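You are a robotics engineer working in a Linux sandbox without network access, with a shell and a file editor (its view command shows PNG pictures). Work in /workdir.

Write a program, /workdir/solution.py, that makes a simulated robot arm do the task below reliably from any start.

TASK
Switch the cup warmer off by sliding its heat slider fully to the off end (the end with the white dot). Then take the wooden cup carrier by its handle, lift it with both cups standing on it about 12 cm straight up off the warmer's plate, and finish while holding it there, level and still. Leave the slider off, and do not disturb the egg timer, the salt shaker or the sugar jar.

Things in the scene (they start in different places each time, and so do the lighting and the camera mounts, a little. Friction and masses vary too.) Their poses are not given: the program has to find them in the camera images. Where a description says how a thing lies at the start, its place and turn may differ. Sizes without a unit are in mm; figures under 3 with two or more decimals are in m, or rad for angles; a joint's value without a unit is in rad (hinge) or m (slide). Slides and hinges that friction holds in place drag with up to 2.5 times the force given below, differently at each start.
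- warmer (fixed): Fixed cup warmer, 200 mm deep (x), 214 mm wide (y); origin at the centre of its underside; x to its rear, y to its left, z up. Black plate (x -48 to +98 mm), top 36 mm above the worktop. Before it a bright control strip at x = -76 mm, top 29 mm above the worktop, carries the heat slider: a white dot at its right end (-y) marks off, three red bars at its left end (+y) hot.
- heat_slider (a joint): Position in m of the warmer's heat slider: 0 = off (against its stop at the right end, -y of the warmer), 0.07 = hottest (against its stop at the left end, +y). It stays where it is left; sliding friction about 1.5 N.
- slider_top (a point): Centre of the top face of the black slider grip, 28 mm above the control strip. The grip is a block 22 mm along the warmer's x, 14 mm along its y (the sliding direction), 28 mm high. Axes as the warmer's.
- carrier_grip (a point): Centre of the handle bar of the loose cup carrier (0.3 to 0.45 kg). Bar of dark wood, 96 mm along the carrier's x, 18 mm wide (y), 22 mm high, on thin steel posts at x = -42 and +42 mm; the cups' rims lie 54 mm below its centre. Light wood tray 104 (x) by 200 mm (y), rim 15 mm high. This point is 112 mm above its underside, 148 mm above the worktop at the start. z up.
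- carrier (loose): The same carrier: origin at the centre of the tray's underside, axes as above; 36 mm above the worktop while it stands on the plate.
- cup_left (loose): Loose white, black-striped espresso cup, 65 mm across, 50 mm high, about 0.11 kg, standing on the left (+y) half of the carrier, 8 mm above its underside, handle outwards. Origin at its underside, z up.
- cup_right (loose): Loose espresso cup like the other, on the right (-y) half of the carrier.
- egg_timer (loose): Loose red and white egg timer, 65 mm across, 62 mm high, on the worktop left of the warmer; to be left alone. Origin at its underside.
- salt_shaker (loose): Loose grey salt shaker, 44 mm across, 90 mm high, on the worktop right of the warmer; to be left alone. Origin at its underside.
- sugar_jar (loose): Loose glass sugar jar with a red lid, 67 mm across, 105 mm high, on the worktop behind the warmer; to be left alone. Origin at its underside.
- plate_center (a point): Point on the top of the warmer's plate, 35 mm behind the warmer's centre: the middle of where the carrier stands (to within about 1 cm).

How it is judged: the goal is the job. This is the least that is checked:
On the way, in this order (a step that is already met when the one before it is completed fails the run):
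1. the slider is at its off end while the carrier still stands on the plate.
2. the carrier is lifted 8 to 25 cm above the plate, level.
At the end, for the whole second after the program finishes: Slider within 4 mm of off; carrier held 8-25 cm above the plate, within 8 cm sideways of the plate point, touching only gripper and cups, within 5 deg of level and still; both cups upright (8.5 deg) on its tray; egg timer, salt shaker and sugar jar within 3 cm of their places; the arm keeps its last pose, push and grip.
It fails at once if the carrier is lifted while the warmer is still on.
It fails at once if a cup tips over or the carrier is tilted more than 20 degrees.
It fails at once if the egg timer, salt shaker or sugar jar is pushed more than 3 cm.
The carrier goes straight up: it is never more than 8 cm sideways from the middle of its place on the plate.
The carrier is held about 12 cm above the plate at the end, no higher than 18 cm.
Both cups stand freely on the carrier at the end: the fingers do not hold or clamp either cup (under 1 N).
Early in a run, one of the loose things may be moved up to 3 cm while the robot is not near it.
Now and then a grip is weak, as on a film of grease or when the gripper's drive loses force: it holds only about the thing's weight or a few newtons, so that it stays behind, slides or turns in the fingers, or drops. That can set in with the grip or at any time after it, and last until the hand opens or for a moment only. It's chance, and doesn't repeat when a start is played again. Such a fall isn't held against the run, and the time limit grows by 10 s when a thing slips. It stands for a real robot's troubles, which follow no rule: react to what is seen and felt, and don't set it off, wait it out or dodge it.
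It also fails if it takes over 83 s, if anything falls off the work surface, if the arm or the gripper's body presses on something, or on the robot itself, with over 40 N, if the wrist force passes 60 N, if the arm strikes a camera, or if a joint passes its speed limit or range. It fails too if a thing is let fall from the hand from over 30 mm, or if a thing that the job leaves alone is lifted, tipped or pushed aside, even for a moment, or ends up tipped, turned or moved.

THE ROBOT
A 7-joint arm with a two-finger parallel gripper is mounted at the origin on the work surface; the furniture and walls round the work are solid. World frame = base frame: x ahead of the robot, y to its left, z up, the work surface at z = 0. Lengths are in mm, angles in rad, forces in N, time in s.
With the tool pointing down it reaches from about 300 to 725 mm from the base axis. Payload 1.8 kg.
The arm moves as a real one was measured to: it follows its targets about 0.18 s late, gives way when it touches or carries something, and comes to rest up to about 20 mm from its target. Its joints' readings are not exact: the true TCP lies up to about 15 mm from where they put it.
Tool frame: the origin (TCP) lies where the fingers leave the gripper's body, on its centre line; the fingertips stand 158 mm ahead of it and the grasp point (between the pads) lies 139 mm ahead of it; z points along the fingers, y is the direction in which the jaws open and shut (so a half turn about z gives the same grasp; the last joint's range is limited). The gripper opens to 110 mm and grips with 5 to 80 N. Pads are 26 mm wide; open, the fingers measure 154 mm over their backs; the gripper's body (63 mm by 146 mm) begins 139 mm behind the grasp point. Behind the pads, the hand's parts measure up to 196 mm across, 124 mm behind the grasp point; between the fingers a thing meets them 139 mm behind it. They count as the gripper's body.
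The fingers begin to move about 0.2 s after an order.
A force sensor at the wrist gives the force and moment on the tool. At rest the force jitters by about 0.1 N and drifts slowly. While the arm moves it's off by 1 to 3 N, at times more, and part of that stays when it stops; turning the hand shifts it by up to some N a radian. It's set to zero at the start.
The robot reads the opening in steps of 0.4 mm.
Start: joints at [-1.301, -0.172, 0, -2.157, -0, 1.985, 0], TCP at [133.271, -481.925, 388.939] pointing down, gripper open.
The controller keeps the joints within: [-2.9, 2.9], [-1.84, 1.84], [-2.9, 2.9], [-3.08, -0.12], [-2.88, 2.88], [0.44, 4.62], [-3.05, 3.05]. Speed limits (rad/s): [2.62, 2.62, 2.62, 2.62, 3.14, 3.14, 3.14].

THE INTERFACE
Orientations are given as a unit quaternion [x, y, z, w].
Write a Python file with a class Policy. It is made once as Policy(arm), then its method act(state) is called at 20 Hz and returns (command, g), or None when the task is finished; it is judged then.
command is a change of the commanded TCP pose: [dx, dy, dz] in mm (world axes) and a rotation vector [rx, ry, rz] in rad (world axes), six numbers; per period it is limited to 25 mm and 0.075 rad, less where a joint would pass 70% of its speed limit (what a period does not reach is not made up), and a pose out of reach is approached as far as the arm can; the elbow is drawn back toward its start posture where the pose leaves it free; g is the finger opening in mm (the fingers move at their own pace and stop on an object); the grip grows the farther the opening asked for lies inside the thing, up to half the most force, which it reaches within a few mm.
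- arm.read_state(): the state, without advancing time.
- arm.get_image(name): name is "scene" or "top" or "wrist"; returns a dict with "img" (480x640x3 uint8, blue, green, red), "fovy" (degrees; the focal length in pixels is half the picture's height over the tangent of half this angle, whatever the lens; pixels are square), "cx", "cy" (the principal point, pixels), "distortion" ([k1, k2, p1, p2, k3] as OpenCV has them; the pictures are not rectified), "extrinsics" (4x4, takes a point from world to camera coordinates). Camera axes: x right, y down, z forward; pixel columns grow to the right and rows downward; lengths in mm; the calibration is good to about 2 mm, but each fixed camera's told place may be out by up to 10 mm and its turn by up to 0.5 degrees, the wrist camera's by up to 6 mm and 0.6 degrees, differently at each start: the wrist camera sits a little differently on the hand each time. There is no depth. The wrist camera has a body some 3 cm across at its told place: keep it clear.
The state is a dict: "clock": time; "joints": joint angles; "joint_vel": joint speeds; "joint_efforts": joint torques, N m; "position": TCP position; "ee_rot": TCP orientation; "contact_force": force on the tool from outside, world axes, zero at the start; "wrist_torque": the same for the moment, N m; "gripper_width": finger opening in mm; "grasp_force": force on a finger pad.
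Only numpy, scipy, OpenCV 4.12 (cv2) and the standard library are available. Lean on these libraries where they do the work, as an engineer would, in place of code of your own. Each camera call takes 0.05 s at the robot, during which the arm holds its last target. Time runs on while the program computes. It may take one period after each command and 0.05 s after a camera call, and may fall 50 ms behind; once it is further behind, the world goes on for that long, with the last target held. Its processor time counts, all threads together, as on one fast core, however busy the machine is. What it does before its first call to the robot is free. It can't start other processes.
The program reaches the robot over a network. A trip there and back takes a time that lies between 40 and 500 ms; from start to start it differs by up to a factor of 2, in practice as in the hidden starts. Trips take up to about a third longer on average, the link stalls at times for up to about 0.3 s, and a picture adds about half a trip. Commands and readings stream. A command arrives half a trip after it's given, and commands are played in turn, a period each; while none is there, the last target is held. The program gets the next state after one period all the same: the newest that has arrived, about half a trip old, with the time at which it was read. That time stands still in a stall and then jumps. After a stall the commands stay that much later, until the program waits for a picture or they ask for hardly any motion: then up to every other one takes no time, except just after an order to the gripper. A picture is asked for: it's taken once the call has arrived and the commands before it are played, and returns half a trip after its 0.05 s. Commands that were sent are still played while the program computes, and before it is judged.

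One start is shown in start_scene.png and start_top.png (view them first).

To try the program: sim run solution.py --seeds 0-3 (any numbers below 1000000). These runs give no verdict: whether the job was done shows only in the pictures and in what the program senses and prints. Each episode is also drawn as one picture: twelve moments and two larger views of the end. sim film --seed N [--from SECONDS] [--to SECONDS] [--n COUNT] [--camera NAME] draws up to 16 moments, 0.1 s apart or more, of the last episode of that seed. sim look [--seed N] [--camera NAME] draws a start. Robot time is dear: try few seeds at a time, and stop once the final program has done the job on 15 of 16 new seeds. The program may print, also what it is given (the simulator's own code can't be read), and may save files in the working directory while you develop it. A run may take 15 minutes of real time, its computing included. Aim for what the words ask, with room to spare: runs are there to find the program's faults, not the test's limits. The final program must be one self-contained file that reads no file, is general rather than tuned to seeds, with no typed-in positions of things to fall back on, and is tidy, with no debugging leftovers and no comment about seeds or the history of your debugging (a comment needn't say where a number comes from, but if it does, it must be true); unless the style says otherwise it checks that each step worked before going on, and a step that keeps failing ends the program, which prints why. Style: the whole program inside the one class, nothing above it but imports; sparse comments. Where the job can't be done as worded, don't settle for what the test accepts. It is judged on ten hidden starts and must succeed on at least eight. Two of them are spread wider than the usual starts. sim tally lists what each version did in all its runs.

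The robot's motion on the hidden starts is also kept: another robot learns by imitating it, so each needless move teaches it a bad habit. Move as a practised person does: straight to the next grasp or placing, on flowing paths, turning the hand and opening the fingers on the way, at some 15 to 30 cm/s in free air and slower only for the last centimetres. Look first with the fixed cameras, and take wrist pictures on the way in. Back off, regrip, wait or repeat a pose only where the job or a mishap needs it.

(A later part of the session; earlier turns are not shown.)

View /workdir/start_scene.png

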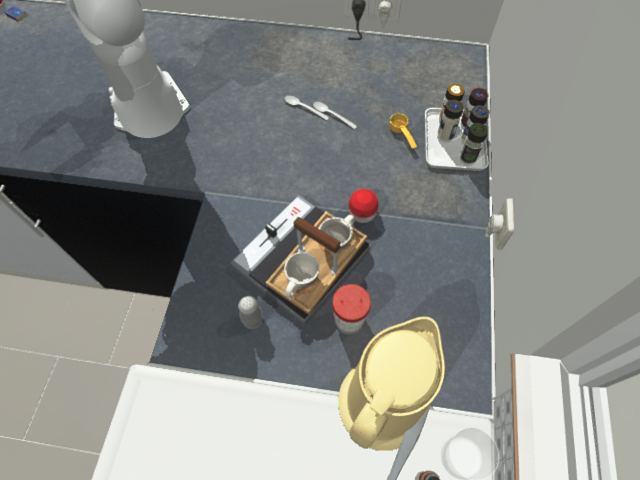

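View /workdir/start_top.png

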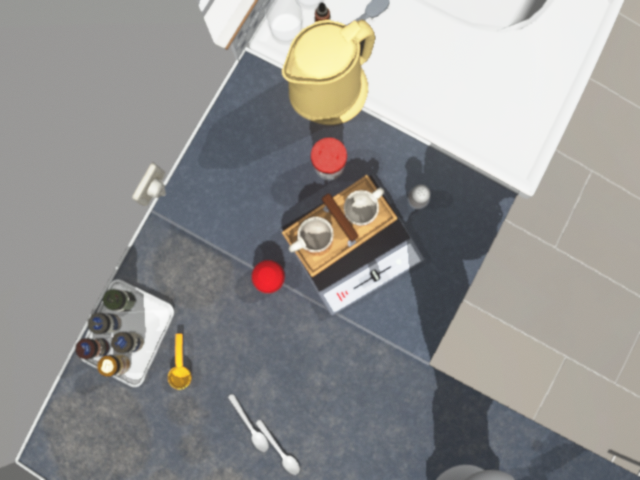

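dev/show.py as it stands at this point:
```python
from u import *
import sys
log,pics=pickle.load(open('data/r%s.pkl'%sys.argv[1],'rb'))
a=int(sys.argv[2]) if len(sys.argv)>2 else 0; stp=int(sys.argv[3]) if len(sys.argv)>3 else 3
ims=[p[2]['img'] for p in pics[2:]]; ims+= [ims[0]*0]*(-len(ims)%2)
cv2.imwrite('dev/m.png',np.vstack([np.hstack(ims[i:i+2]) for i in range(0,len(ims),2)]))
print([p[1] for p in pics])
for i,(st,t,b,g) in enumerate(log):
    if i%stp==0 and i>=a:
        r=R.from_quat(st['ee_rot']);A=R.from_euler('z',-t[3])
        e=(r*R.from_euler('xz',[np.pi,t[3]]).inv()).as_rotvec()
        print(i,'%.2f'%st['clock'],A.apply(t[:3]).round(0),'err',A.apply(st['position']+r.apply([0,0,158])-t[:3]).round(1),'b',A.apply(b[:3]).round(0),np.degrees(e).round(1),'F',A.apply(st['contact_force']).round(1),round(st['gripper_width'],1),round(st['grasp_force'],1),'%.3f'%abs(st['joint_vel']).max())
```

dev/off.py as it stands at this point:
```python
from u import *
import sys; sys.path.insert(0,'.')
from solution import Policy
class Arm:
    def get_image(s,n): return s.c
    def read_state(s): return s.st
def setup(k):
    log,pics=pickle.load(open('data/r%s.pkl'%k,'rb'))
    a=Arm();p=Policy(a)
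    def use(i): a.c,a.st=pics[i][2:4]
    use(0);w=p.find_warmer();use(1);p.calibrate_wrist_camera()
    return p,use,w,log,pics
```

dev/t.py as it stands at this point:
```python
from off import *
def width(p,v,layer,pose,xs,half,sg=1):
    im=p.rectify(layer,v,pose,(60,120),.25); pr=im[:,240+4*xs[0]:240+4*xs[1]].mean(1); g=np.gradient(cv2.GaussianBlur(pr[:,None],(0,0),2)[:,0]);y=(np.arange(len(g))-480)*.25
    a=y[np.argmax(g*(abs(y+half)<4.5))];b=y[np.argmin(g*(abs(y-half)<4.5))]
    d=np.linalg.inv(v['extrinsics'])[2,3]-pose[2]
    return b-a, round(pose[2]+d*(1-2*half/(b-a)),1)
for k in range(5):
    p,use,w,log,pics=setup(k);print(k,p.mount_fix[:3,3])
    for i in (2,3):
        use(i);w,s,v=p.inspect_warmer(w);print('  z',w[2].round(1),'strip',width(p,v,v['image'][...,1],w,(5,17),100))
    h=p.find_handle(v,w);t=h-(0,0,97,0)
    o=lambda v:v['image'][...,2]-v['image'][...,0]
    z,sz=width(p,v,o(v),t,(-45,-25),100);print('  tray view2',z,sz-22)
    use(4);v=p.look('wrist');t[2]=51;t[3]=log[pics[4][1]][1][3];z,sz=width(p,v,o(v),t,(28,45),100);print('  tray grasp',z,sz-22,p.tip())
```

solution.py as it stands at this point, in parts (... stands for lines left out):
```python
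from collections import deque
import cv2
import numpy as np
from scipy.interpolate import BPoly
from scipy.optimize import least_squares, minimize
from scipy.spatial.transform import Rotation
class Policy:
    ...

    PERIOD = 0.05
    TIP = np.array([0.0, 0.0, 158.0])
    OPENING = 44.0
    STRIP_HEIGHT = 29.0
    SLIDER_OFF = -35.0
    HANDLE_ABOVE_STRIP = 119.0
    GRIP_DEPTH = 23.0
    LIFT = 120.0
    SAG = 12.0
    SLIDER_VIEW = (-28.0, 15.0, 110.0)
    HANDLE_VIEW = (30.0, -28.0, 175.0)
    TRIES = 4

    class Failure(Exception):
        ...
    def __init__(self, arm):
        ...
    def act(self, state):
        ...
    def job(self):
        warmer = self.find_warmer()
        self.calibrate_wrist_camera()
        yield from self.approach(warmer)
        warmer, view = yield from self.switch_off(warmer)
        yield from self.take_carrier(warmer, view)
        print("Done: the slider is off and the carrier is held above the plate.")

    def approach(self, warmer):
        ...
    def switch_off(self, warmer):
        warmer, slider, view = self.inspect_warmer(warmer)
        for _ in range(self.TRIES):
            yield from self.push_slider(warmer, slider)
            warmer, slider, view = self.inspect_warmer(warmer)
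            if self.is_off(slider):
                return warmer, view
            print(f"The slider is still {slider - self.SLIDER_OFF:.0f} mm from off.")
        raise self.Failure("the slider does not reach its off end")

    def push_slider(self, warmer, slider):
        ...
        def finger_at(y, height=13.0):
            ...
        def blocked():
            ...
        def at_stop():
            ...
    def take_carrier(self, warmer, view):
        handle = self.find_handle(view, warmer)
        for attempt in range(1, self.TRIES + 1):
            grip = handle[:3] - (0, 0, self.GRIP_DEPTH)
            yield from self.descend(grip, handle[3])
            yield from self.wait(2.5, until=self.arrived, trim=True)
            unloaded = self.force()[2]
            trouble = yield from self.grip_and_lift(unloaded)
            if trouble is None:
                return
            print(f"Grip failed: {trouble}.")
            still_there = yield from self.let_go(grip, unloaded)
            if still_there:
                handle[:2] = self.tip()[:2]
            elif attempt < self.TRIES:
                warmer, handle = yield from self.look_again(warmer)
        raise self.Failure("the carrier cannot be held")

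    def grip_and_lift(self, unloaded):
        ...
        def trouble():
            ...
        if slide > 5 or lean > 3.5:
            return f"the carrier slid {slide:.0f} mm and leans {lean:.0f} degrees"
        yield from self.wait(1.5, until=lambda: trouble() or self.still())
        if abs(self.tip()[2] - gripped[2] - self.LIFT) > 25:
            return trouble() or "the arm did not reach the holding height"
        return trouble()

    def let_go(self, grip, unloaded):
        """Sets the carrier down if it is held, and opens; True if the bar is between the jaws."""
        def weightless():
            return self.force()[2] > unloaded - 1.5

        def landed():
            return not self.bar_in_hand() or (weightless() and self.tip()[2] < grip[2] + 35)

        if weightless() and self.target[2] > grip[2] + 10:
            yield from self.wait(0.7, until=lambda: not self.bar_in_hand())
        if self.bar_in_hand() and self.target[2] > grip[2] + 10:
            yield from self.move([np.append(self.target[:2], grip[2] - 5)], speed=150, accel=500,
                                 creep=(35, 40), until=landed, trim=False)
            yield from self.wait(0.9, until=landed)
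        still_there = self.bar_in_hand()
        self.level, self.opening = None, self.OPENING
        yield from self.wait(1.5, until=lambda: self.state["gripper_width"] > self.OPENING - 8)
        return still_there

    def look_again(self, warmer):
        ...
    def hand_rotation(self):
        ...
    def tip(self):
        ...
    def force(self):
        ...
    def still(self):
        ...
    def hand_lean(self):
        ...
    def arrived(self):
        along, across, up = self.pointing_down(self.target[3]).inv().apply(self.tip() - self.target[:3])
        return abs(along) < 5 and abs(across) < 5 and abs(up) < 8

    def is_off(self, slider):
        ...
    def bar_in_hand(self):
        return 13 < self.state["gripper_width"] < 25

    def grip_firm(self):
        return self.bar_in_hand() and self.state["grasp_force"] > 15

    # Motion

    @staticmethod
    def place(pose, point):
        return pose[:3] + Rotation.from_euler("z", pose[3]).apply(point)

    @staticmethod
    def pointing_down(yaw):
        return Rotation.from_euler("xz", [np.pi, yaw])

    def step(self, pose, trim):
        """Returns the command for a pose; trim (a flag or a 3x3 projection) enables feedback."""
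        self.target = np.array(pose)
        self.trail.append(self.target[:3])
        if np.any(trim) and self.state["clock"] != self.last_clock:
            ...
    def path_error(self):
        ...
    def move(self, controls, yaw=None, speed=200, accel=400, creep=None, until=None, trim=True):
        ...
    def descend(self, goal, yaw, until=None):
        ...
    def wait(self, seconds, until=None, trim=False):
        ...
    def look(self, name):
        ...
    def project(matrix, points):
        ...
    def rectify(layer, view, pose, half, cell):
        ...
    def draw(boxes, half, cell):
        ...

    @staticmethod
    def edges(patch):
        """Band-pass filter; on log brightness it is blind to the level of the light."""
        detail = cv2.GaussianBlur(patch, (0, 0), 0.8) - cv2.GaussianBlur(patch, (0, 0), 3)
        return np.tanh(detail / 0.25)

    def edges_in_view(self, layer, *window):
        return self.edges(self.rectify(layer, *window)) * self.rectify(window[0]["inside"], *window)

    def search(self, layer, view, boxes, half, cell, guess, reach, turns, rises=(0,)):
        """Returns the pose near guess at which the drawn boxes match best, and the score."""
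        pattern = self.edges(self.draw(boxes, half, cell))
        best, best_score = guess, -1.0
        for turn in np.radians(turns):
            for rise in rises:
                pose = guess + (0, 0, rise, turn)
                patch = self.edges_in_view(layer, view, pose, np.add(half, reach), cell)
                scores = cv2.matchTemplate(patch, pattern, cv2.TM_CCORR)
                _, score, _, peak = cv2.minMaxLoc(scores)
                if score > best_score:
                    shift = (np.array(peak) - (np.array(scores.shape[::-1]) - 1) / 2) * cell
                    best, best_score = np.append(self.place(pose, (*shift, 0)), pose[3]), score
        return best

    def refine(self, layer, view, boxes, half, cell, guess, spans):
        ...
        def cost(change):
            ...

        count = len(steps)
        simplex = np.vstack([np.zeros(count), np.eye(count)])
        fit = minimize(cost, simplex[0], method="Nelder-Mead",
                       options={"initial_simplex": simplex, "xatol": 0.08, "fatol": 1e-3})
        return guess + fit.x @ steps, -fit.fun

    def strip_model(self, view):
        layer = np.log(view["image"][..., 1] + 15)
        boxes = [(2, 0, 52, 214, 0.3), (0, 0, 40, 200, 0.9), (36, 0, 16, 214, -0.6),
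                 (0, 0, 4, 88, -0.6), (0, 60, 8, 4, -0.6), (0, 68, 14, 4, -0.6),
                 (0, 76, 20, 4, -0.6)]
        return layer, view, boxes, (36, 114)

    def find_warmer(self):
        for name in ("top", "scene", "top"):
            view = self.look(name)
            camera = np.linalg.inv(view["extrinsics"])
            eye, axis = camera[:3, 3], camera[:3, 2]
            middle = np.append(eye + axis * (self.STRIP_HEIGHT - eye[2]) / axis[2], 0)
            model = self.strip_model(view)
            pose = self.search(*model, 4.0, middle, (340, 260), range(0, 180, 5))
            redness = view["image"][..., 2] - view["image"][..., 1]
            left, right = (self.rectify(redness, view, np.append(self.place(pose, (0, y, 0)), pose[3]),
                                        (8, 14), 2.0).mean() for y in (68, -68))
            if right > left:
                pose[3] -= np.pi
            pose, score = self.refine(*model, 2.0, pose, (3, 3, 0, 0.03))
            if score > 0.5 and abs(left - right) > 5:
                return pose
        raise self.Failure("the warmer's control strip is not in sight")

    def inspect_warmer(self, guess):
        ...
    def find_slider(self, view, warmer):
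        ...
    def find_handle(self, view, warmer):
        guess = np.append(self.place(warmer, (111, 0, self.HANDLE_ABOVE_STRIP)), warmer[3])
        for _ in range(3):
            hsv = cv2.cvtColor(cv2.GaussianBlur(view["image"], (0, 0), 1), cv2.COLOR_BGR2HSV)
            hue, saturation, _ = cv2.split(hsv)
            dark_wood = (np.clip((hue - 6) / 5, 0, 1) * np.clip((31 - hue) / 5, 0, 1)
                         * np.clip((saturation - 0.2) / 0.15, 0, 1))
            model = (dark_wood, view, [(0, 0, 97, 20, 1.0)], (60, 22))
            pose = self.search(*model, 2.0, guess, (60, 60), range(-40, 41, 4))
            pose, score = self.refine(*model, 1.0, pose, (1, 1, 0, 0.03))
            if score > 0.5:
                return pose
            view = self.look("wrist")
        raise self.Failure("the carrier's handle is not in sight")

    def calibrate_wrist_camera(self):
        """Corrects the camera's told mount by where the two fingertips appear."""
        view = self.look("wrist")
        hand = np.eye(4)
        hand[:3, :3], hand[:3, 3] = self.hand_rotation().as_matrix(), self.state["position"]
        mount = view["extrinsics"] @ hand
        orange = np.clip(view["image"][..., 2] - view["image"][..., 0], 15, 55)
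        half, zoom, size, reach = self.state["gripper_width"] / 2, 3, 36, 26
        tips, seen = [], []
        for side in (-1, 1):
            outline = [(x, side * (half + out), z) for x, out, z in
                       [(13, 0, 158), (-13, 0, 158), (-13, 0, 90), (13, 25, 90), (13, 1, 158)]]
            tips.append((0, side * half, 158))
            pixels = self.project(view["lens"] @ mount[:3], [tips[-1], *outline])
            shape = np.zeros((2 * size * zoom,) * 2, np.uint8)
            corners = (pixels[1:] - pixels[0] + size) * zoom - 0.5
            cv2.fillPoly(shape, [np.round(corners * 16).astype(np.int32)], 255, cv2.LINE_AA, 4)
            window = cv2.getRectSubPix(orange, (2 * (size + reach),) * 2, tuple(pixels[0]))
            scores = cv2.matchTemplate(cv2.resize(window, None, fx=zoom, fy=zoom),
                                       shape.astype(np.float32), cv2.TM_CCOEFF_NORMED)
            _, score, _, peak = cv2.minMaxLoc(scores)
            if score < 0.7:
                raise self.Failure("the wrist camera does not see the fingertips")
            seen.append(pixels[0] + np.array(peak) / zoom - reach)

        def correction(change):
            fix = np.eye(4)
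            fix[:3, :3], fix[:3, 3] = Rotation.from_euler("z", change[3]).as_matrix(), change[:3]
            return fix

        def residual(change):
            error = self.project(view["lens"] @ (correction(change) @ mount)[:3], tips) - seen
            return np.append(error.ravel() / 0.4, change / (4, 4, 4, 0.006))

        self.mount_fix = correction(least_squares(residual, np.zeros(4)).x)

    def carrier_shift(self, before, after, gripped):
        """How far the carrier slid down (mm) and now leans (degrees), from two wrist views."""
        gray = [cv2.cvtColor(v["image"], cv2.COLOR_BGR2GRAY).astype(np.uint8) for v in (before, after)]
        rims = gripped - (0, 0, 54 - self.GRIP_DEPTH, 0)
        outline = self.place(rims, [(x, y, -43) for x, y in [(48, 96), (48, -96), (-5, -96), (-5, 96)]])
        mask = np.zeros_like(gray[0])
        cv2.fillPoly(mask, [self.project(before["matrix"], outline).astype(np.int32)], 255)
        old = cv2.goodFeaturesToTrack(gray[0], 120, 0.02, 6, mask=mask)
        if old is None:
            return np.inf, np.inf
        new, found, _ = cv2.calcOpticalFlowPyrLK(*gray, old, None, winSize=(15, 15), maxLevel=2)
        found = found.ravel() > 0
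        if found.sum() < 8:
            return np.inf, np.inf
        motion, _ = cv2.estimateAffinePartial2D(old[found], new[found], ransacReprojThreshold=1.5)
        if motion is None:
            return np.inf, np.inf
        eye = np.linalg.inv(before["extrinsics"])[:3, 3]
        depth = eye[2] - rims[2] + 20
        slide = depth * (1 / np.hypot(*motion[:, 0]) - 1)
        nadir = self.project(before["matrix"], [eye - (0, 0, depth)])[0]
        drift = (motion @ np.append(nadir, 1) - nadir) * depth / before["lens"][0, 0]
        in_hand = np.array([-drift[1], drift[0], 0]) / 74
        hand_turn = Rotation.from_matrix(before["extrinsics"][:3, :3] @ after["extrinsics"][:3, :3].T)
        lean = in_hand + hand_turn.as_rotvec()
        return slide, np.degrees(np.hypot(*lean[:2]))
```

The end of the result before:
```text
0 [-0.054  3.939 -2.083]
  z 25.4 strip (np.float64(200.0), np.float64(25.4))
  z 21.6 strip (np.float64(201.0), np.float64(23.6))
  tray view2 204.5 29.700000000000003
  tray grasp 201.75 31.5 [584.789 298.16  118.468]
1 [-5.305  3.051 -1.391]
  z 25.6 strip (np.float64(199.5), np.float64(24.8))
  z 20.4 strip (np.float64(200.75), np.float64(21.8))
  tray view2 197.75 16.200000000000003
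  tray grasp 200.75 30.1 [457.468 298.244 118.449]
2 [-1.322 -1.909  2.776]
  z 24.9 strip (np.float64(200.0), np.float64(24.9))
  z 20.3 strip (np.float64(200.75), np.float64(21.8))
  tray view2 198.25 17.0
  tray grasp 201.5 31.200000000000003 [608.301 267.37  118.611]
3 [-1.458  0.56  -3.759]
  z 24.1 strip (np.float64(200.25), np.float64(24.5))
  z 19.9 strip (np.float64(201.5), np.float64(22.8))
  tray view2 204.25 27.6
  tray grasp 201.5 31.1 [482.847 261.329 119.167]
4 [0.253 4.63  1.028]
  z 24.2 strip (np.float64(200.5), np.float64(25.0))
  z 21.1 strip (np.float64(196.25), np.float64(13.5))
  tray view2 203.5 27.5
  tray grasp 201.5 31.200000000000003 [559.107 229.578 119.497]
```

```bash
cd /workdir; sed -i 's/height=13.0/height=15.0/; s/GRIP_DEPTH = 23.0/GRIP_DEPTH = 21.0/' solution.py
cat > dev/faultA.txt <<'E'
Logged=Policy
class Policy(Logged):
    n=0;m=0;k=0;fake=False
    def push_slider(s,w,sl):
        s.k+=1
        if s.k==1:
            s.SLIDER_OFF=10.
            g=super().push_slider(w,sl)
            yield from g
            s.SLIDER_OFF=-35.
        else: yield from super().push_slider(w,sl)
    def grip_and_lift(s,u):
        s.m+=1; s.fake=s.m==1; s.z0=s.tip()[2]
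        r=yield from super().grip_and_lift(u)
        return r
    def grip_firm(s):
        return s.bar_in_hand() if s.fake else super().grip_firm()
    def act(s,st):
        r=super().act(st)
        if r and s.fake and r[1]==0 and s.target[2]<s.z0+60: r=(r[0],21.)
        return r
    def carrier_shift(s,*a):
        r=super().carrier_shift(*a); s.n+=1
        return (9,0) if s.n==1 else r
E
cat solution.py dev/wrap.txt dev/faultA.txt > dev/faultA.py; sim run dev/faultA.py --seeds 5; python3 dev/show.py 5 130 4
```

```text
seed 5: ran (28.45 s, 0.41 s of it while the program computed)
  peaks (forces smoothed over 0.04 s; joint_speed as a share of its limit): {'wrist_N': 6.17, 'joint_speed': 0.26}
  printed:
    0 fit [465.35, 164.85, 29.0, 0.29] 0.81
    62 fit [473.68, 157.06, 24.52, 0.28] 0.8
    slider 31.587808946414626
    152 fit [472.35, 156.75, 19.68, 0.27] 0.66
    slider -35.197794519794904
    152 fit [577.04, 188.64, 138.68, 0.14] 0.83
    Grip failed: the carrier's weight is not on the hand.
    251 fit [471.72, 156.01, 19.02, 0.27] 0.54
    slider -35.263579800314105
    251 fit [570.31, 186.95, 138.02, 0.14] 0.84
    shift [0.  0.3] hand lean 0.2 rise 118
    Grip failed: the carrier slid 9 mm and leans 0 degrees.
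    shift [-0.5  0.3] hand lean 0.3 rise 120
    Done: the slider is off and the carrier is held above the plate.
    log 5 end [569.6 187.6 234.1] [-1.4 -2.4 -5. ]
seed 5 drawn, picture: /workdir/pics/film_19_5.png
1 run
[0, 0, 62, 152, 194, 251, 291, 325, 391, 424]
132 8.22 [498. -19.  47.] err [ 4.4 -3.  -7.9] b [-3. -0.  1.] [-0.2  0.4 -0.4] F [-1.2  0.2  1. ] 43.8 1.3 0.073
136 8.42 [500. -13.  84.] err [  2.4 -13.8 -45.4] b [-3. -0.  1.] [-0.1  0.4 -0.5] F [-0.6  1.9  0.8] 44.2 2.3 0.090
140 8.62 [504. -11. 126.] err [ -2.2 -14.8 -87.6] b [-3. -0.  1.] [-0.   0.4 -0.4] F [-1.3 -2.1  0.2] 43.8 0.0 0.054
144 8.82 [512. -10. 168.] err [  -9.3  -10.3 -124. ] b [-3. -0.  1.] [-0.  -0.   0.3] F [-1.5 -2.2 -1. ] 43.8 0.0 0.181
148 9.02 [524.  -8. 194.] err [ -20.8   -6.2 -118.8] b [-3. -0.  1.] [-0.2 -0.1  0.8] F [-2.7 -1.5 -0.8] 43.8 0.0 0.576
152 9.78 [529.  -7. 200.] err [-1.4 -4.4  1.5] b [-3. -0.  1.] [-0.3 -1.6  1. ] F [-1.8 -2.5  0.5] 43.8 0.0 0.026
156 10.10 [541.   5. 199.] err [-14.1  -9.2  -2.5] b [-3.  1.  1.] [-0.4 -1.2  1.7] F [-1.8 -2.4 -0.1] 43.8 0.0 0.008
160 10.30 [567.  31. 199.] err [-39.6 -20.8  -1.8] b [-4.  1.  1.] [-0.4 -1.2  3.3] F [-1.7 -2.6 -0.4] 43.8 0.0 0.002
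164 10.50 [595.  65. 188.] err [-66.4 -34.9   9.9] b [-4.  2.  1.] [-0.3 -1.3  5.3] F [-2.1 -2.3 -0.1] 43.8 0.0 0.078
168 10.70 [600.  88. 155.] err [-61.9 -32.7  44.5] b [-4.  2.  1.] [-0.1 -1.6  6.2] F [-3. -3. -0.] 43.8 0.0 0.306
172 10.90 [599. 101. 133.] err [-38.5 -17.6  67.1] b [-4.  2.  1.] [ 0.4 -1.7  5.6] F [-3.1 -2.5  0.8] 43.8 0.0 0.511
176 11.10 [598. 104. 123.] err [-16.3  -0.7  63.1] b [-3.  1.  1.] [ 0.8 -0.9  3.9] F [-0.7 -1.5  0.9] 43.8 0.0 0.451
180 11.30 [598. 104. 118.] err [-10.    4.4  33.9] b [-2. -0.  2.] [0.7 0.4 2.1] F [-1.7 -1.2 -1.2] 43.8 0.0 0.302
184 11.50 [598. 104. 118.] err [-6.   3.9 11.4] b [-0. -1.  2.] [0.6 0.8 1.1] F [-1.7 -1.9 -1. ] 43.8 0.0 0.123
188 11.70 [598. 104. 118.] err [-4.   2.7  4.1] b [-0. -1.  2.] [0.6 0.8 0.9] F [-1.5 -2.3  0.2] 43.8 0.0 0.051
192 11.90 [598. 104. 118.] err [-3.3  1.8  2.5] b [-0. -1.  2.] [0.6 0.8 0.8] F [-1.9 -2.7 -0.1] 43.8 0.0 0.028
196 12.66 [598. 104. 122.] err [-2.8  0.3 -1.4] b [ 0. -1.  2.] [0.4 0.7 0.7] F [-1.7 -2.4  0. ] 21.2 0.0 0.002
200 12.86 [598. 104. 137.] err [ -2.8   0.2 -16.6] b [ 1. -1.  2.] [0.4 0.7 0.7] F [-1.8 -2.4 -0. ] 21.2 0.0 0.001
204 13.06 [598. 104. 163.] err [ -2.8   0.2 -42.8] b [ 1. -1.  2.] [0.4 0.7 0.7] F [-1.6 -2.4  0. ] 21.2 0.0 0.001
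208 13.26 [598. 104. 192.] err [ -1.7   0.3 -71.2] b [ 2. -1.  2.] [0.4 0.6 0.7] F [-2.2 -2.2 -1. ] 21.2 0.0 0.047
212 13.46 [598. 104. 221.] err [  4.1   0.7 -89.3] b [ 1. -1.  2.] [0.5 0.1 0.7] F [-1.5 -2.2 -0.9] 21.2 0.1 0.235
216 13.66 [598. 104. 233.] err [  6.3   0.1 -74.3] b [ 1. -1.  2.] [0.4 0.  0.6] F [-1.8 -2.9 -0.5] 21.2 0.0 0.366
220 13.86 [598. 104. 233.] err [  6.6  -0.1 -40.8] b [ 1. -1.  2.] [ 0.3 -0.2  0.7] F [-1.9 -2.6  0.6] 3.0 0.0 0.372
224 14.06 [598. 104. 233.] err [  5.6  -0.6 -11.5] b [ 1. -1.  2.] [ 0.3 -0.2  0.7] F [-2.1 -2.6  0.1] 0.4 0.0 0.251
228 14.26 [598. 104. 233.] err [ 6.3 -0.7 -0.6] b [ 1. -1.  2.] [ 0.3 -0.5  0.6] F [-1.3 -2.3  0.5] 0.4 0.0 0.012
232 14.46 [598. 104. 233.] err [ 6.2 -0.8 -0.7] b [ 1. -1.  2.] [ 0.3 -0.5  0.6] F [-1.6 -2.4 -0.3] 31.8 0.0 0.015
236 14.66 [593.  88. 229.] err [13.5  2.8  3. ] b [-0. -1.  2.] [ 0.2 -0.5 -0.5] F [-1.7 -2.3 -0.3] 43.8 0.0 0.013
240 14.86 [574.  49. 218.] err [36.1 12.3 14.1] b [-2. -1.  2.] [ 0.2 -0.5 -3.3] F [-1.8 -2.3 -0.1] 43.8 0.0 0.013
244 15.06 [546.  10. 204.] err [66.3 22.4 28.5] b [-3. -1.  2.] [ 0.2 -0.5 -6. ] F [-2.  -1.9  0.2] 43.8 0.0 0.008
248 15.26 [530.  -4. 196.] err [75.4 25.7 30.9] b [-4. -0.  2.] [-0.1  0.2 -6.2] F [-2.  -1.3  0. ] 43.8 0.0 0.267
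252 16.17 [530.  -2. 195.] err [-4.1  0.5  1.9] b [-4. -0.  3.] [-0.6  0.8 -0.6] F [-1.9 -2.7 -0.1] 43.8 0.0 0.012
256 16.37 [545.  14. 195.] err [-19.3  -6.5   1.7] b [-4. -0.  2.] [-0.5  0.8  0.5] F [-1.7 -2.4 -0.1] 43.8 0.0 0.002
260 16.57 [572.  45. 193.] err [-47.4 -20.8   3.6] b [-3. -1.  2.] [-0.5  0.8  2.3] F [-1.6 -2.6 -0.2] 43.8 0.0 0.003
264 16.77 [592.  77. 171.] err [-67.2 -34.1  25.3] b [-3. -1.  2.] [-0.5  0.6  4.4] F [-2.2 -2.8  0.6] 43.8 0.0 0.047
268 16.97 [592.  96. 142.] err [-59.5 -33.2  56.1] b [-3. -1.  1.] [-0.4  0.2  5.8] F [-1.8 -3.1  0.6] 43.8 0.0 0.286
272 17.17 [591. 104. 127.] err [-33.4 -18.6  69.4] b [-3. -2.  1.] [-0.2 -0.4  5. ] F [ 0.1 -3.   1.3] 43.8 0.0 0.474
276 17.37 [591. 105. 118.] err [-12.2  -5.4  52.9] b [-2. -1.  1.] [-0.1 -0.3  3.2] F [-1.4 -2.   2. ] 43.8 0.0 0.399
280 17.57 [591. 105. 117.] err [-5.7 -3.2 19.9] b [-0. -1.  1.] [-0.2  0.4  1.8] F [-2.  -2.7 -0.6] 43.8 0.0 0.235
284 17.77 [591. 105. 117.] err [-3.2 -2.7  5.5] b [-0. -0.  1.] [-0.2  0.6  1.2] F [-1.3 -2.2 -1.1] 43.8 0.0 0.072
288 17.97 [591. 105. 117.] err [-2.2 -2.5  2.4] b [-0. -0.  1.] [-0.2  0.5  1.1] F [-1.5 -2.4 -0.5] 43.8 0.0 0.012
292 18.72 [591. 105. 119.] err [-1.8 -2.   0.4] b [ 0. -0.  1.] [-0.2  0.5  1. ] F [-2.1 -2.5  1.3] 15.9 40.0 0.002
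296 18.92 [591. 105. 131.] err [ -1.8  -2.  -11.9] b [1. 0. 1.] [-0.2  0.5  1. ] F [-2.  -2.6  1.3] 15.9 40.0 0.001
300 19.12 [591. 105. 155.] err [ -1.8  -2.  -35.6] b [1. 1. 1.] [-0.2  0.5  1. ] F [-2.  -2.6  1.3] 15.9 40.0 0.002
304 19.32 [591. 105. 184.] err [ -1.7  -1.9 -64.8] b [1. 1. 1.] [-0.2  0.5  1. ] F [-2.3 -2.9 -0.9] 15.9 40.0 0.002
308 19.52 [591. 105. 213.] err [ -0.5  -1.3 -92.1] b [1. 1. 1.] [-0.1  0.4  1.1] F [-1.6 -2.7 -6.3] 15.9 39.9 0.110
312 19.72 [591. 105. 237.] err [  1.8  -0.1 -98.3] b [1. 1. 1.] [-0.2  0.6  1.2] F [-1.6 -1.4 -6.1] 15.9 39.9 0.342
316 19.92 [591. 105. 249.] err [  4.    0.5 -78.6] b [1. 1. 1.] [-0.2  0.5  1.2] F [-0.6 -2.9 -5. ] 15.9 39.9 0.366
320 20.12 [591. 105. 251.] err [  3.8   0.5 -48.8] b [0. 1. 1.] [-0.2  0.4  1.2] F [-2.3 -3.1 -4.1] 15.9 39.9 0.329
324 20.32 [591. 105. 251.] err [  3.8   0.6 -25.4] b [0. 1. 1.] [-0.2  0.2  1.2] F [-1.6 -2.3 -4.4] 15.9 39.9 0.191
328 21.07 [591. 105. 240.] err [ 3.6  0.8 -3.3] b [0. 1. 1.] [-0.2  0.2  1.2] F [-1.5 -2.7 -4.9] 15.9 39.9 0.001
332 21.27 [591. 105. 213.] err [ 3.6  0.7 24.1] b [0. 1. 1.] [-0.2  0.2  1.2] F [-1.5 -2.7 -4.7] 15.9 39.9 0.001
336 21.48 [591. 105. 184.] err [ 3.6  0.8 53.5] b [0. 1. 1.] [-0.2  0.2  1.2] F [-1.4 -2.7 -4.7] 15.9 39.9 0.002
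340 21.68 [591. 105. 156.] err [-0.   0.1 75.3] b [0. 1. 1.] [-0.4  0.8  1.2] F [-1.9 -2.3 -3. ] 15.9 39.9 0.143
344 21.88 [591. 105. 144.] err [-2.8 -0.2 61.6] b [0. 1. 1.] [-0.5  1.3  1.2] F [-0.9 -2.1 -4.3] 15.9 39.9 0.372
348 22.07 [591. 105. 136.] err [-3.2 -0.1 35.6] b [0. 1. 1.] [-0.5  1.5  1.3] F [-0.8 -2.5 -5.4] 15.9 39.9 0.363
352 22.27 [591. 105. 129.] err [-4.3 -0.1 15.8] b [0. 1. 1.] [-0.6  1.7  1.3] F [-1.4 -1.8 -5.3] 15.9 39.9 0.200
356 22.48 [591. 105. 121.] err [-5.1 -0.1 11.8] b [0. 1. 1.] [-0.6  1.8  1.3] F [-1.8 -2.3 -5.2] 15.9 39.9 0.078
360 22.68 [591. 105. 113.] err [-4.7 -0.1 15.3] b [0. 1. 1.] [-0.5  1.6  1.3] F [-1.5 -2.1 -4.6] 15.9 39.9 0.079
364 22.88 [591. 105. 112.] err [-5.  -0.1  9.7] b [0. 1. 1.] [-0.5  1.5  1.3] F [-1.8 -2.4 -5. ] 15.9 39.9 0.092
368 23.07 [591. 105. 112.] err [-4.3  0.   7.3] b [0. 1. 1.] [-0.5  1.4  1.3] F [-3.1 -2.7  1.2] 15.9 40.0 0.043
372 23.27 [591. 105. 112.] err [-3.7  0.2  7.2] b [0. 1. 1.] [-0.4  1.2  1.3] F [-3.9 -2.9  3.8] 15.9 40.0 0.002
376 23.48 [591. 105. 112.] err [-3.6  0.1  7.2] b [0. 1. 1.] [-0.4  1.2  1.3] F [-3.4 -2.9  1.9] 16.3 12.6 0.025
380 23.68 [589. 105. 115.] err [ 0.7 -0.1  1.2] b [0. 1. 1.] [-0.3  0.7  1.2] F [-2.1 -2.5 -0.4] 43.5 0.0 0.052
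384 23.88 [589. 105. 117.] err [ 0.9 -0.4 -2.5] b [0. 1. 1.] [-0.3  0.7  1.2] F [-1.7 -2.7 -0.1] 43.8 0.0 0.008
388 24.07 [589. 105. 117.] err [ 1.4 -0.4 -2.5] b [0. 1. 1.] [-0.2  0.6  1.2] F [-1.7 -2.8  0. ] 43.8 0.0 0.004
392 24.83 [589. 105. 119.] err [ 1.2  0.3 -4.4] b [0. 1. 1.] [-0.3  0.6  1.2] F [-2.  -2.6 -0.2] 15.9 40.0 0.002
396 25.03 [589. 105. 132.] err [  1.2   0.3 -17. ] b [-0.  1.  2.] [-0.3  0.6  1.2] F [-1.9 -2.6 -0.1] 15.9 40.0 0.002
400 25.23 [589. 105. 156.] err [  1.2   0.3 -41.3] b [-0.  1.  2.] [-0.3  0.6  1.2] F [-1.8 -3.  -0.2] 15.9 40.0 0.002
404 25.43 [589. 105. 185.] err [  1.3   0.3 -70.8] b [-1.  1.  3.] [-0.3  0.6  1.2] F [-1.5 -2.9 -3.2] 15.9 40.0 0.003
408 25.63 [589. 105. 215.] err [  1.3   0.7 -96.7] b [-1.  1.  3.] [-0.2  0.6  1.2] F [-1.4 -2.4 -6.4] 15.9 40.0 0.156
412 25.83 [589. 105. 236.] err [  1.    0.9 -96.7] b [-1.  1.  3.] [-0.3  0.8  1.3] F [-1.9 -2.3 -6. ] 15.9 40.0 0.356
416 26.03 [589. 105. 246.] err [  1.6   0.8 -72.1] b [-1.  1.  3.] [-0.3  0.6  1.2] F [-1.8 -2.2 -3.9] 15.9 40.0 0.381
420 26.23 [589. 105. 247.] err [  1.    0.5 -40.7] b [-1.  1.  3.] [-0.3  0.5  1.2] F [-1.3 -1.9 -4.3] 15.9 40.0 0.305
```

```bash
cd /workdir; python3 - <<'E'
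s=open('solution.py').read()
def rep(a,b):
    global s
    assert s.count(a)==1,(s.count(a),a)
    s=s.replace(a,b)
def between(a,b,new):
    global s
    i=s.index(a);j=s.index(b,i);s=s[:i]+new+s[j:]
rep('''        print("Done: the slider is off and the carrier is held above the plate.")\n''','')
rep('''            if self.is_off(slider):
                return warmer, view
            print(f"The slider is still {slider - self.SLIDER_OFF:.0f} mm from off.")''','''            print(f"The slider is {slider - self.SLIDER_OFF:.1f} mm from off.")
            if self.is_off(slider):
                return warmer, view''')
rep("yield from self.grip_and_lift(unloaded)","yield from self.grip_and_lift()")
between("    def grip_and_lift","    def let_go",'''    def grip_and_lift(self):
        """Returns what went wrong, or None once the carrier hangs level and still."""
        def lost():
            return not self.grip_firm()

        self.opening = 0.0
        yield from self.wait(0.4)
        before = self.look("wrist")
        yield from self.wait(0.6, until=self.grip_firm)
        if lost():
            return "no firm hold on the handle"
        gripped = np.append(self.tip(), self.target[3])

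        # The carrier is level now, so this is the tilt that the hand has to keep.
        self.level = self.hand_rotation()
        self.tilt = (self.level * self.pointing_down(self.target[3]).inv()).as_rotvec()
        top = np.append(self.target[:2], gripped[2] + self.LIFT + self.SAG)
        yield from self.move([top], speed=150, accel=300, until=lost)
        yield from self.wait(0.3, until=lost)
        yield from self.wait(2.0, until=lambda: lost() or self.hand_lean() < 2, trim=True)
        if lost():
            return "the hold was lost on the way up"

        slide, lean = self.carrier_shift(before, self.look("wrist"), gripped)
        yield from self.wait(1.5, until=lambda: lost() or self.still())
        rise = self.tip()[2] - gripped[2]
        if lost():
            return "the hold was lost at the top"
        if slide > 3.5 or lean > 3.5:
            return f"the carrier slid {slide:.0f} mm and leans {lean:.0f} degrees"
        if abs(rise - self.LIFT) > 25:
            return f"the hand rose {rise:.0f} mm"
        print(f"The carrier is held {rise:.0f} mm above the plate, {lean:.1f} degrees off level.")
        return None

''')
rep("(340, 260)","(360, 360)")
rep("match best, and the score.","match best.")
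rep('''                raise self.Failure("the wrist camera does not see the fingertips")''','''                print("The fingertips are not recognised; keeping the camera's told mount.")
                return''')
rep('''        along, across, up = self.pointing_down(self.target[3]).inv().apply(self.tip() - self.target[:3])
        return abs(along) < 5 and abs(across) < 5 and abs(up) < 8''','''        error = self.pointing_down(self.target[3]).inv().apply(self.tip() - self.target[:3])
        return np.all(np.abs(error) < (5, 5, 8))''')
rep('''            left, right = (self.rectify(redness, view, np.append(self.place(pose, (0, y, 0)), pose[3]),
                                        (8, 14), 2.0).mean() for y in (68, -68))''','''            along_strip = self.rectify(redness, view, pose, (8, 82), 2.0).mean(axis=1)
            right, left = along_strip[:14].mean(), along_strip[-14:].mean()''')
rep('''        gray = [cv2.cvtColor(v["image"], cv2.COLOR_BGR2GRAY).astype(np.uint8) for v in (before, after)]''','''        gray = [view["image"].mean(axis=2).astype(np.uint8) for view in (before, after)]''')
rep('''        outline = self.place(rims, [(x, y, -43) for x, y in [(48, 96), (48, -96), (-5, -96), (-5, 96)]])''','''        rear_half = self.place(rims, [(48, 96, -43), (48, -96, -43), (-5, -96, -43), (-5, 96, -43)])''')
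rep('self.project(before["matrix"], outline)','self.project(before["matrix"], rear_half)')
rep('''        hand_turn = Rotation.from_matrix(before["extrinsics"][:3, :3] @ after["extrinsics"][:3, :3].T)
        lean = in_hand + hand_turn.as_rotvec()''','''        hand_turn = before["extrinsics"][:3, :3] @ after["extrinsics"][:3, :3].T
        lean = in_hand + Rotation.from_matrix(hand_turn).as_rotvec()''')
rep('''        in_hand = np.array([-drift[1], drift[0], 0]) / 74''','''        lever = self.GRIP_DEPTH + depth - (eye[2] - gripped[2])
        in_hand = np.array([-drift[1], drift[0], 0]) / lever''')
rep('''    def edges_in_view(self, layer, *window):
        return self.edges(self.rectify(layer, *window)) * self.rectify(window[0]["inside"], *window)''','''    def edges_in_view(self, layer, view, *window):
        inside = self.rectify(view["inside"], view, *window)
        return self.edges(self.rectify(layer, view, *window)) * inside''')
rep('''    def strip_model(self, view):
''','''    @staticmethod
    def strip_model(view):
        """Grey body, bright strip, black plate, slot and three red bars, in log green."""
''')
open('solution.py','w').write(s)
E
awk 'length>100' solution.py
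cat > dev/t.py <<'E'
from off import *
import time
a=Arm();S=[]
om=cv2.minMaxLoc
for i in range(12):
    d=load(i);p=Policy(a);a.st=d['state']
    a.c=d['top'];t=time.time();w=p.find_warmer();t=time.time()-t
    a.c=d['scene']
    try: w2=p.find_warmer()
    except Exception as e: w2=e
    a.c=d['wrist'];S=[]
    def f(x): r=om(x);S.append(round(r[1],2));return r
    cv2.minMaxLoc=f;p.calibrate_wrist_camera();cv2.minMaxLoc=om
    print(w,w2,S,round(t,2))
E
python3 dev/t.py
cat > dev/faultB.txt <<'E'
Logged=Policy
class Policy(Logged):
    k=0;m=0;c=0
    def push_slider(s,w,sl):
        s.k+=1
        if s.k==1: s.SLIDER_OFF=40.
        yield from super().push_slider(w,sl)
        s.SLIDER_OFF=-35.
    def act(s,st):
        r=super().act(st)
        if r and s.level is not None and s.target[2]>225 and s.c<8:
            s.c+=1; r=(r[0],24.)
        return r
E
cat solution.py dev/wrap.txt dev/faultB.txt > dev/faultB.py; sim run dev/faultB.py --seeds 7; python3 dev/show.py 6 1000
```

View /workdir/dev/m.png

```text
[468.271 281.022  29.      0.15 ] [451.75  285.07   29.      0.162] [0.98, 0.98] 0.34
[353.35  248.804  29.      0.623] [368.156 234.806  29.      0.629] [0.98, 0.98] 0.27
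[380.106 212.055  29.      0.442] [385.266 216.772  29.      0.437] [0.98, 0.97] 0.25
[449.059 211.795  29.      0.195] [440.357 216.704  29.      0.198] [0.99, 0.98] 0.24
[480.879 255.84   29.      0.182] [479.026 251.681  29.      0.197] [0.98, 0.98] 0.37
[465.345 164.846  29.      0.286] [468.009 159.654  29.      0.287] [0.98, 0.97] 0.33
[429.214 132.111  29.      0.342] [432.479 135.988  29.      0.34 ] [0.98, 0.97] 0.28
[396.385 293.318  29.      0.266] [387.145 299.649  29.      0.266] [0.98, 0.98] 0.28
[410.427 136.963  29.      0.54 ] [422.996 137.753  29.      0.541] [0.98, 0.98] 0.29
[416.53  276.497  29.      0.532] [400.079 278.022  29.      0.544] [0.98, 0.98] 0.36
[477.015 197.257  29.      0.22 ] [478.214 202.077  29.      0.221] [0.98, 0.98] 0.3
[454.488 139.095  29.      0.168] [458.862 133.426  29.      0.162] [0.99, 0.98] 0.29
seed 7: ran (27.52 s, 0.48 s of it while the program computed)
  peaks (forces smoothed over 0.04 s; joint_speed as a share of its limit): {'wrist_N': 9.85, 'joint_speed': 0.29}
  printed:
    0 fit [396.38, 293.32, 29.0, 0.27] 0.87
    69 fit [401.22, 289.4, 24.18, 0.25] 0.79
    slider 21.798279212491764
    149 fit [399.63, 288.77, 19.3, 0.25] 0.67
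    slider -5.778413256869648
    The slider is 29.2 mm from off.
    230 fit [399.59, 288.94, 19.93, 0.25] 0.68
    slider -35.08784487691718
    The slider is -0.1 mm from off.
    230 fit [503.9, 324.29, 138.93, 0.35] 0.74
    Grip failed: the hold was lost on the way up.
    344 fit [399.78, 287.73, 19.84, 0.25] 0.68
    slider -35.12863733220032
    344 fit [506.99, 326.81, 138.84, 0.37] 0.82
    shift [-1.1  0.5] hand lean 0.3 rise 120
    The carrier is held 120 mm above the plate, 0.5 degrees off level.
    log 6 end [510.2 328.7 239.9] [-2.8  0.6 -3.9]
seed 7 drawn, picture: /workdir/pics/film_20_7.png
1 run
[0, 0, 69, 149, 230, 272, 344, 385, 419]
```

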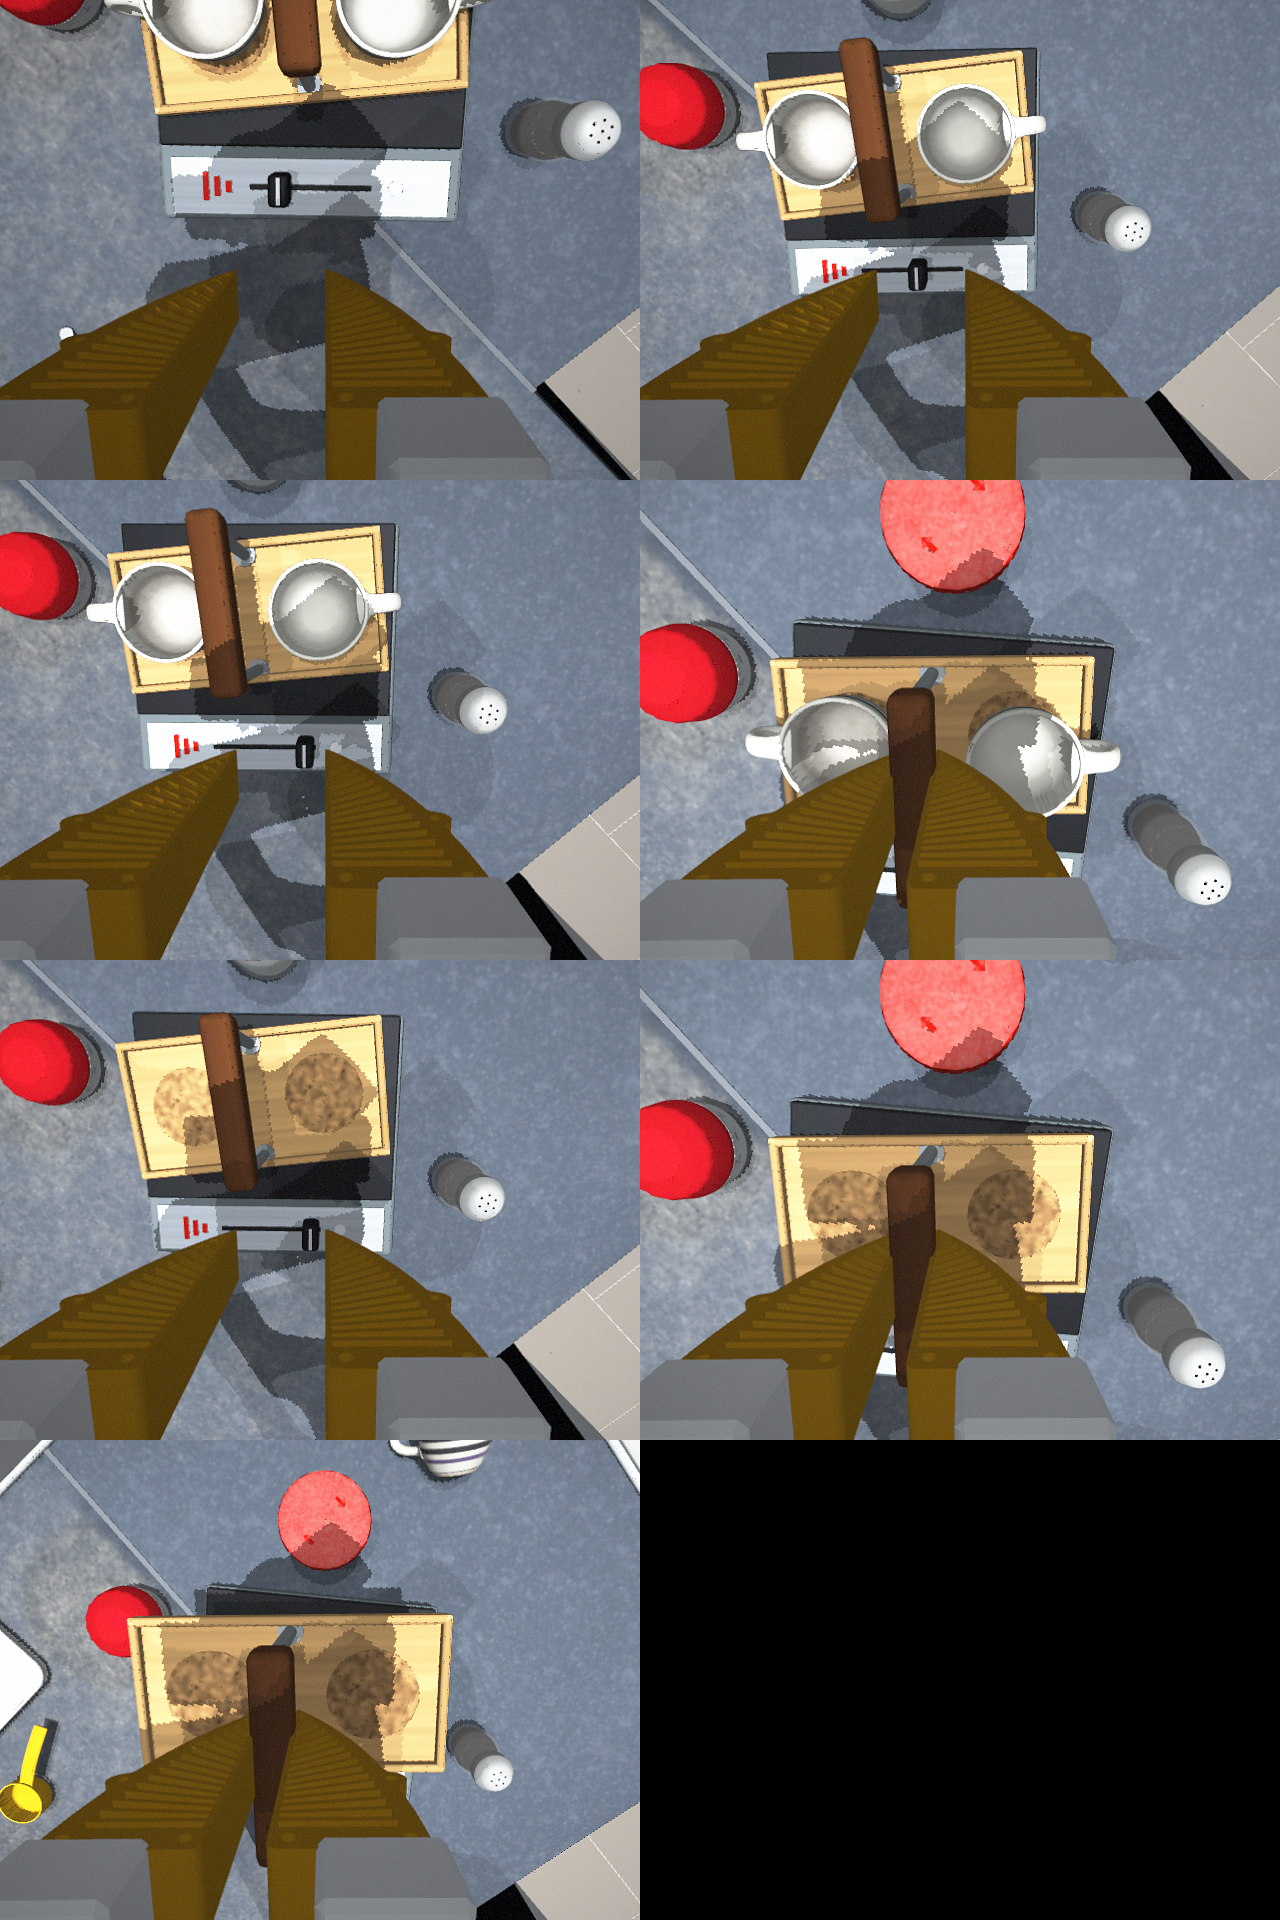

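```bash
cd /workdir; python3 - <<'E'
s=open('solution.py').read()
def rep(a,b):
    global s
    assert s.count(a)==1,(s.count(a),a)
    s=s.replace(a,b)
rep("    GRIP_DEPTH = 21.0\n","    RIMS_BELOW_HANDLE = 54.0\n    GRIP_DEPTH = 21.0\n")
rep('''            if score > 0.5:
                return pose
            view =''','''            if score > 0.5:
                self.check_cups(view, pose)
                return pose
            view =''')
rep('''    def calibrate_wrist_camera''','''    def check_cups(self, view, handle):
        """Fails unless white china covers the wood on both halves of the tray."""
        saturation = cv2.cvtColor(view["image"], cv2.COLOR_BGR2HSV)[..., 1]
        for side, y in (("left", 60), ("right", -60)):
            spot = np.append(self.place(handle, (10, y, -self.RIMS_BELOW_HANDLE)), handle[3])
            if np.mean(self.rectify(saturation, view, spot, (15, 20), 1.0) < 0.3) < 0.2:
                raise self.Failure(f"the {side} cup is not on the carrier")

    def calibrate_wrist_camera''')
rep('''        slide, lean = self.carrier_shift(before, self.look("wrist"), gripped)''','''        after = self.look("wrist")
        slide, lean = self.carrier_shift(before, after, gripped)''')
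rep('''        print(f"The carrier is held''','''        self.check_cups(after, np.append(self.tip() + (0, 0, self.GRIP_DEPTH), gripped[3]))
        print(f"The carrier is held''')
rep("rims = gripped - (0, 0, 54 - self.GRIP_DEPTH, 0)","rims = gripped - (0, 0, self.RIMS_BELOW_HANDLE - self.GRIP_DEPTH, 0)")
rep("lever = self.GRIP_DEPTH + depth - (eye[2] - gripped[2])","lever = self.RIMS_BELOW_HANDLE + below_rims")
rep("        depth = eye[2] - rims[2] + 20\n","        below_rims = 20\n        depth = eye[2] - rims[2] + below_rims\n")
open('solution.py','w').write(s)
E
cat > dev/t.py <<'E'
from off import *
def cc(p,view,h):
    s=cv2.cvtColor(view["image"], cv2.COLOR_BGR2HSV)[..., 1]
    r=[p.rectify(s,view,np.append(p.place(h,(10,y,-54)),h[3]),(15,20),1.) for y in (60,-60)]
    print([(round(float(np.mean(x<.3)),2),round(float(np.median(x)),2)) for x in r],end=' ')
Policy.check_cups=cc
for k in range(7):
    p,use,w,log,pics=setup(k);print('\n',k,end=' ')
    for i in [3]+([6] if k==6 else []):
        use(i);w,s,v=p.inspect_warmer(w);p.find_handle(v,w)
    use(-1);v=p.look('wrist');cc(p,v,np.append(p.tip()+(0,0,21),log[-1][1][3]))
    use(-2);b=p.look('wrist');g=np.append(p.tip(),log[-1][1][3]);print(np.round(p.carrier_shift(b,v,g),1),end=' ')
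    v2=dict(b);eye=np.linalg.inv(b['extrinsics'])[:3,3];n=p.project(b['matrix'],[eye-(0,0,200)])[0]
    v2['image']=cv2.warpAffine(v['image'],cv2.getRotationMatrix2D(tuple(n),0,273/280),(640,480));print('7mm slide ->',np.round(p.carrier_shift(b,v2,g),1),end='')
E
python3 dev/t.py
```

```text

 0 [(0.99, 0.03), (1.0, 0.01)] [(0.99, 0.03), (1.0, 0.03)] [-1.3  0.8] 7mm slide -> [5.6 0.3]
 1 [(0.94, 0.1), (0.96, 0.11)] [(0.93, 0.11), (0.89, 0.04)] [3.4 0.6] 7mm slide -> [11.5  1.1]
 2 [(1.0, 0.04), (0.98, 0.04)] [(1.0, 0.06), (0.95, 0.05)] [0.5 0.4] 7mm slide -> [7.4 0.7]
 3 [(1.0, 0.05), (1.0, 0.02)] [(0.99, 0.06), (1.0, 0.05)] [0.3 0.9] 7mm slide -> [7.  1.4]
 4 [(0.91, 0.06), (0.97, 0.05)] [(0.9, 0.07), (0.95, 0.05)] [-0.7  0.4] 7mm slide -> [6.4 0.6]
 5 [(0.82, 0.09), (0.96, 0.06)] [(0.93, 0.09), (0.94, 0.04)] [-0.7  0.3] 7mm slide -> [6.5 0.1]
 6 [(1.0, 0.04), (0.99, 0.04)] [(0.02, 0.42), (0.0, 0.48)] [(0.12, 0.47), (0.03, 0.47)] [-1.1  0.5] 7mm slide -> [6.  0.4]
```

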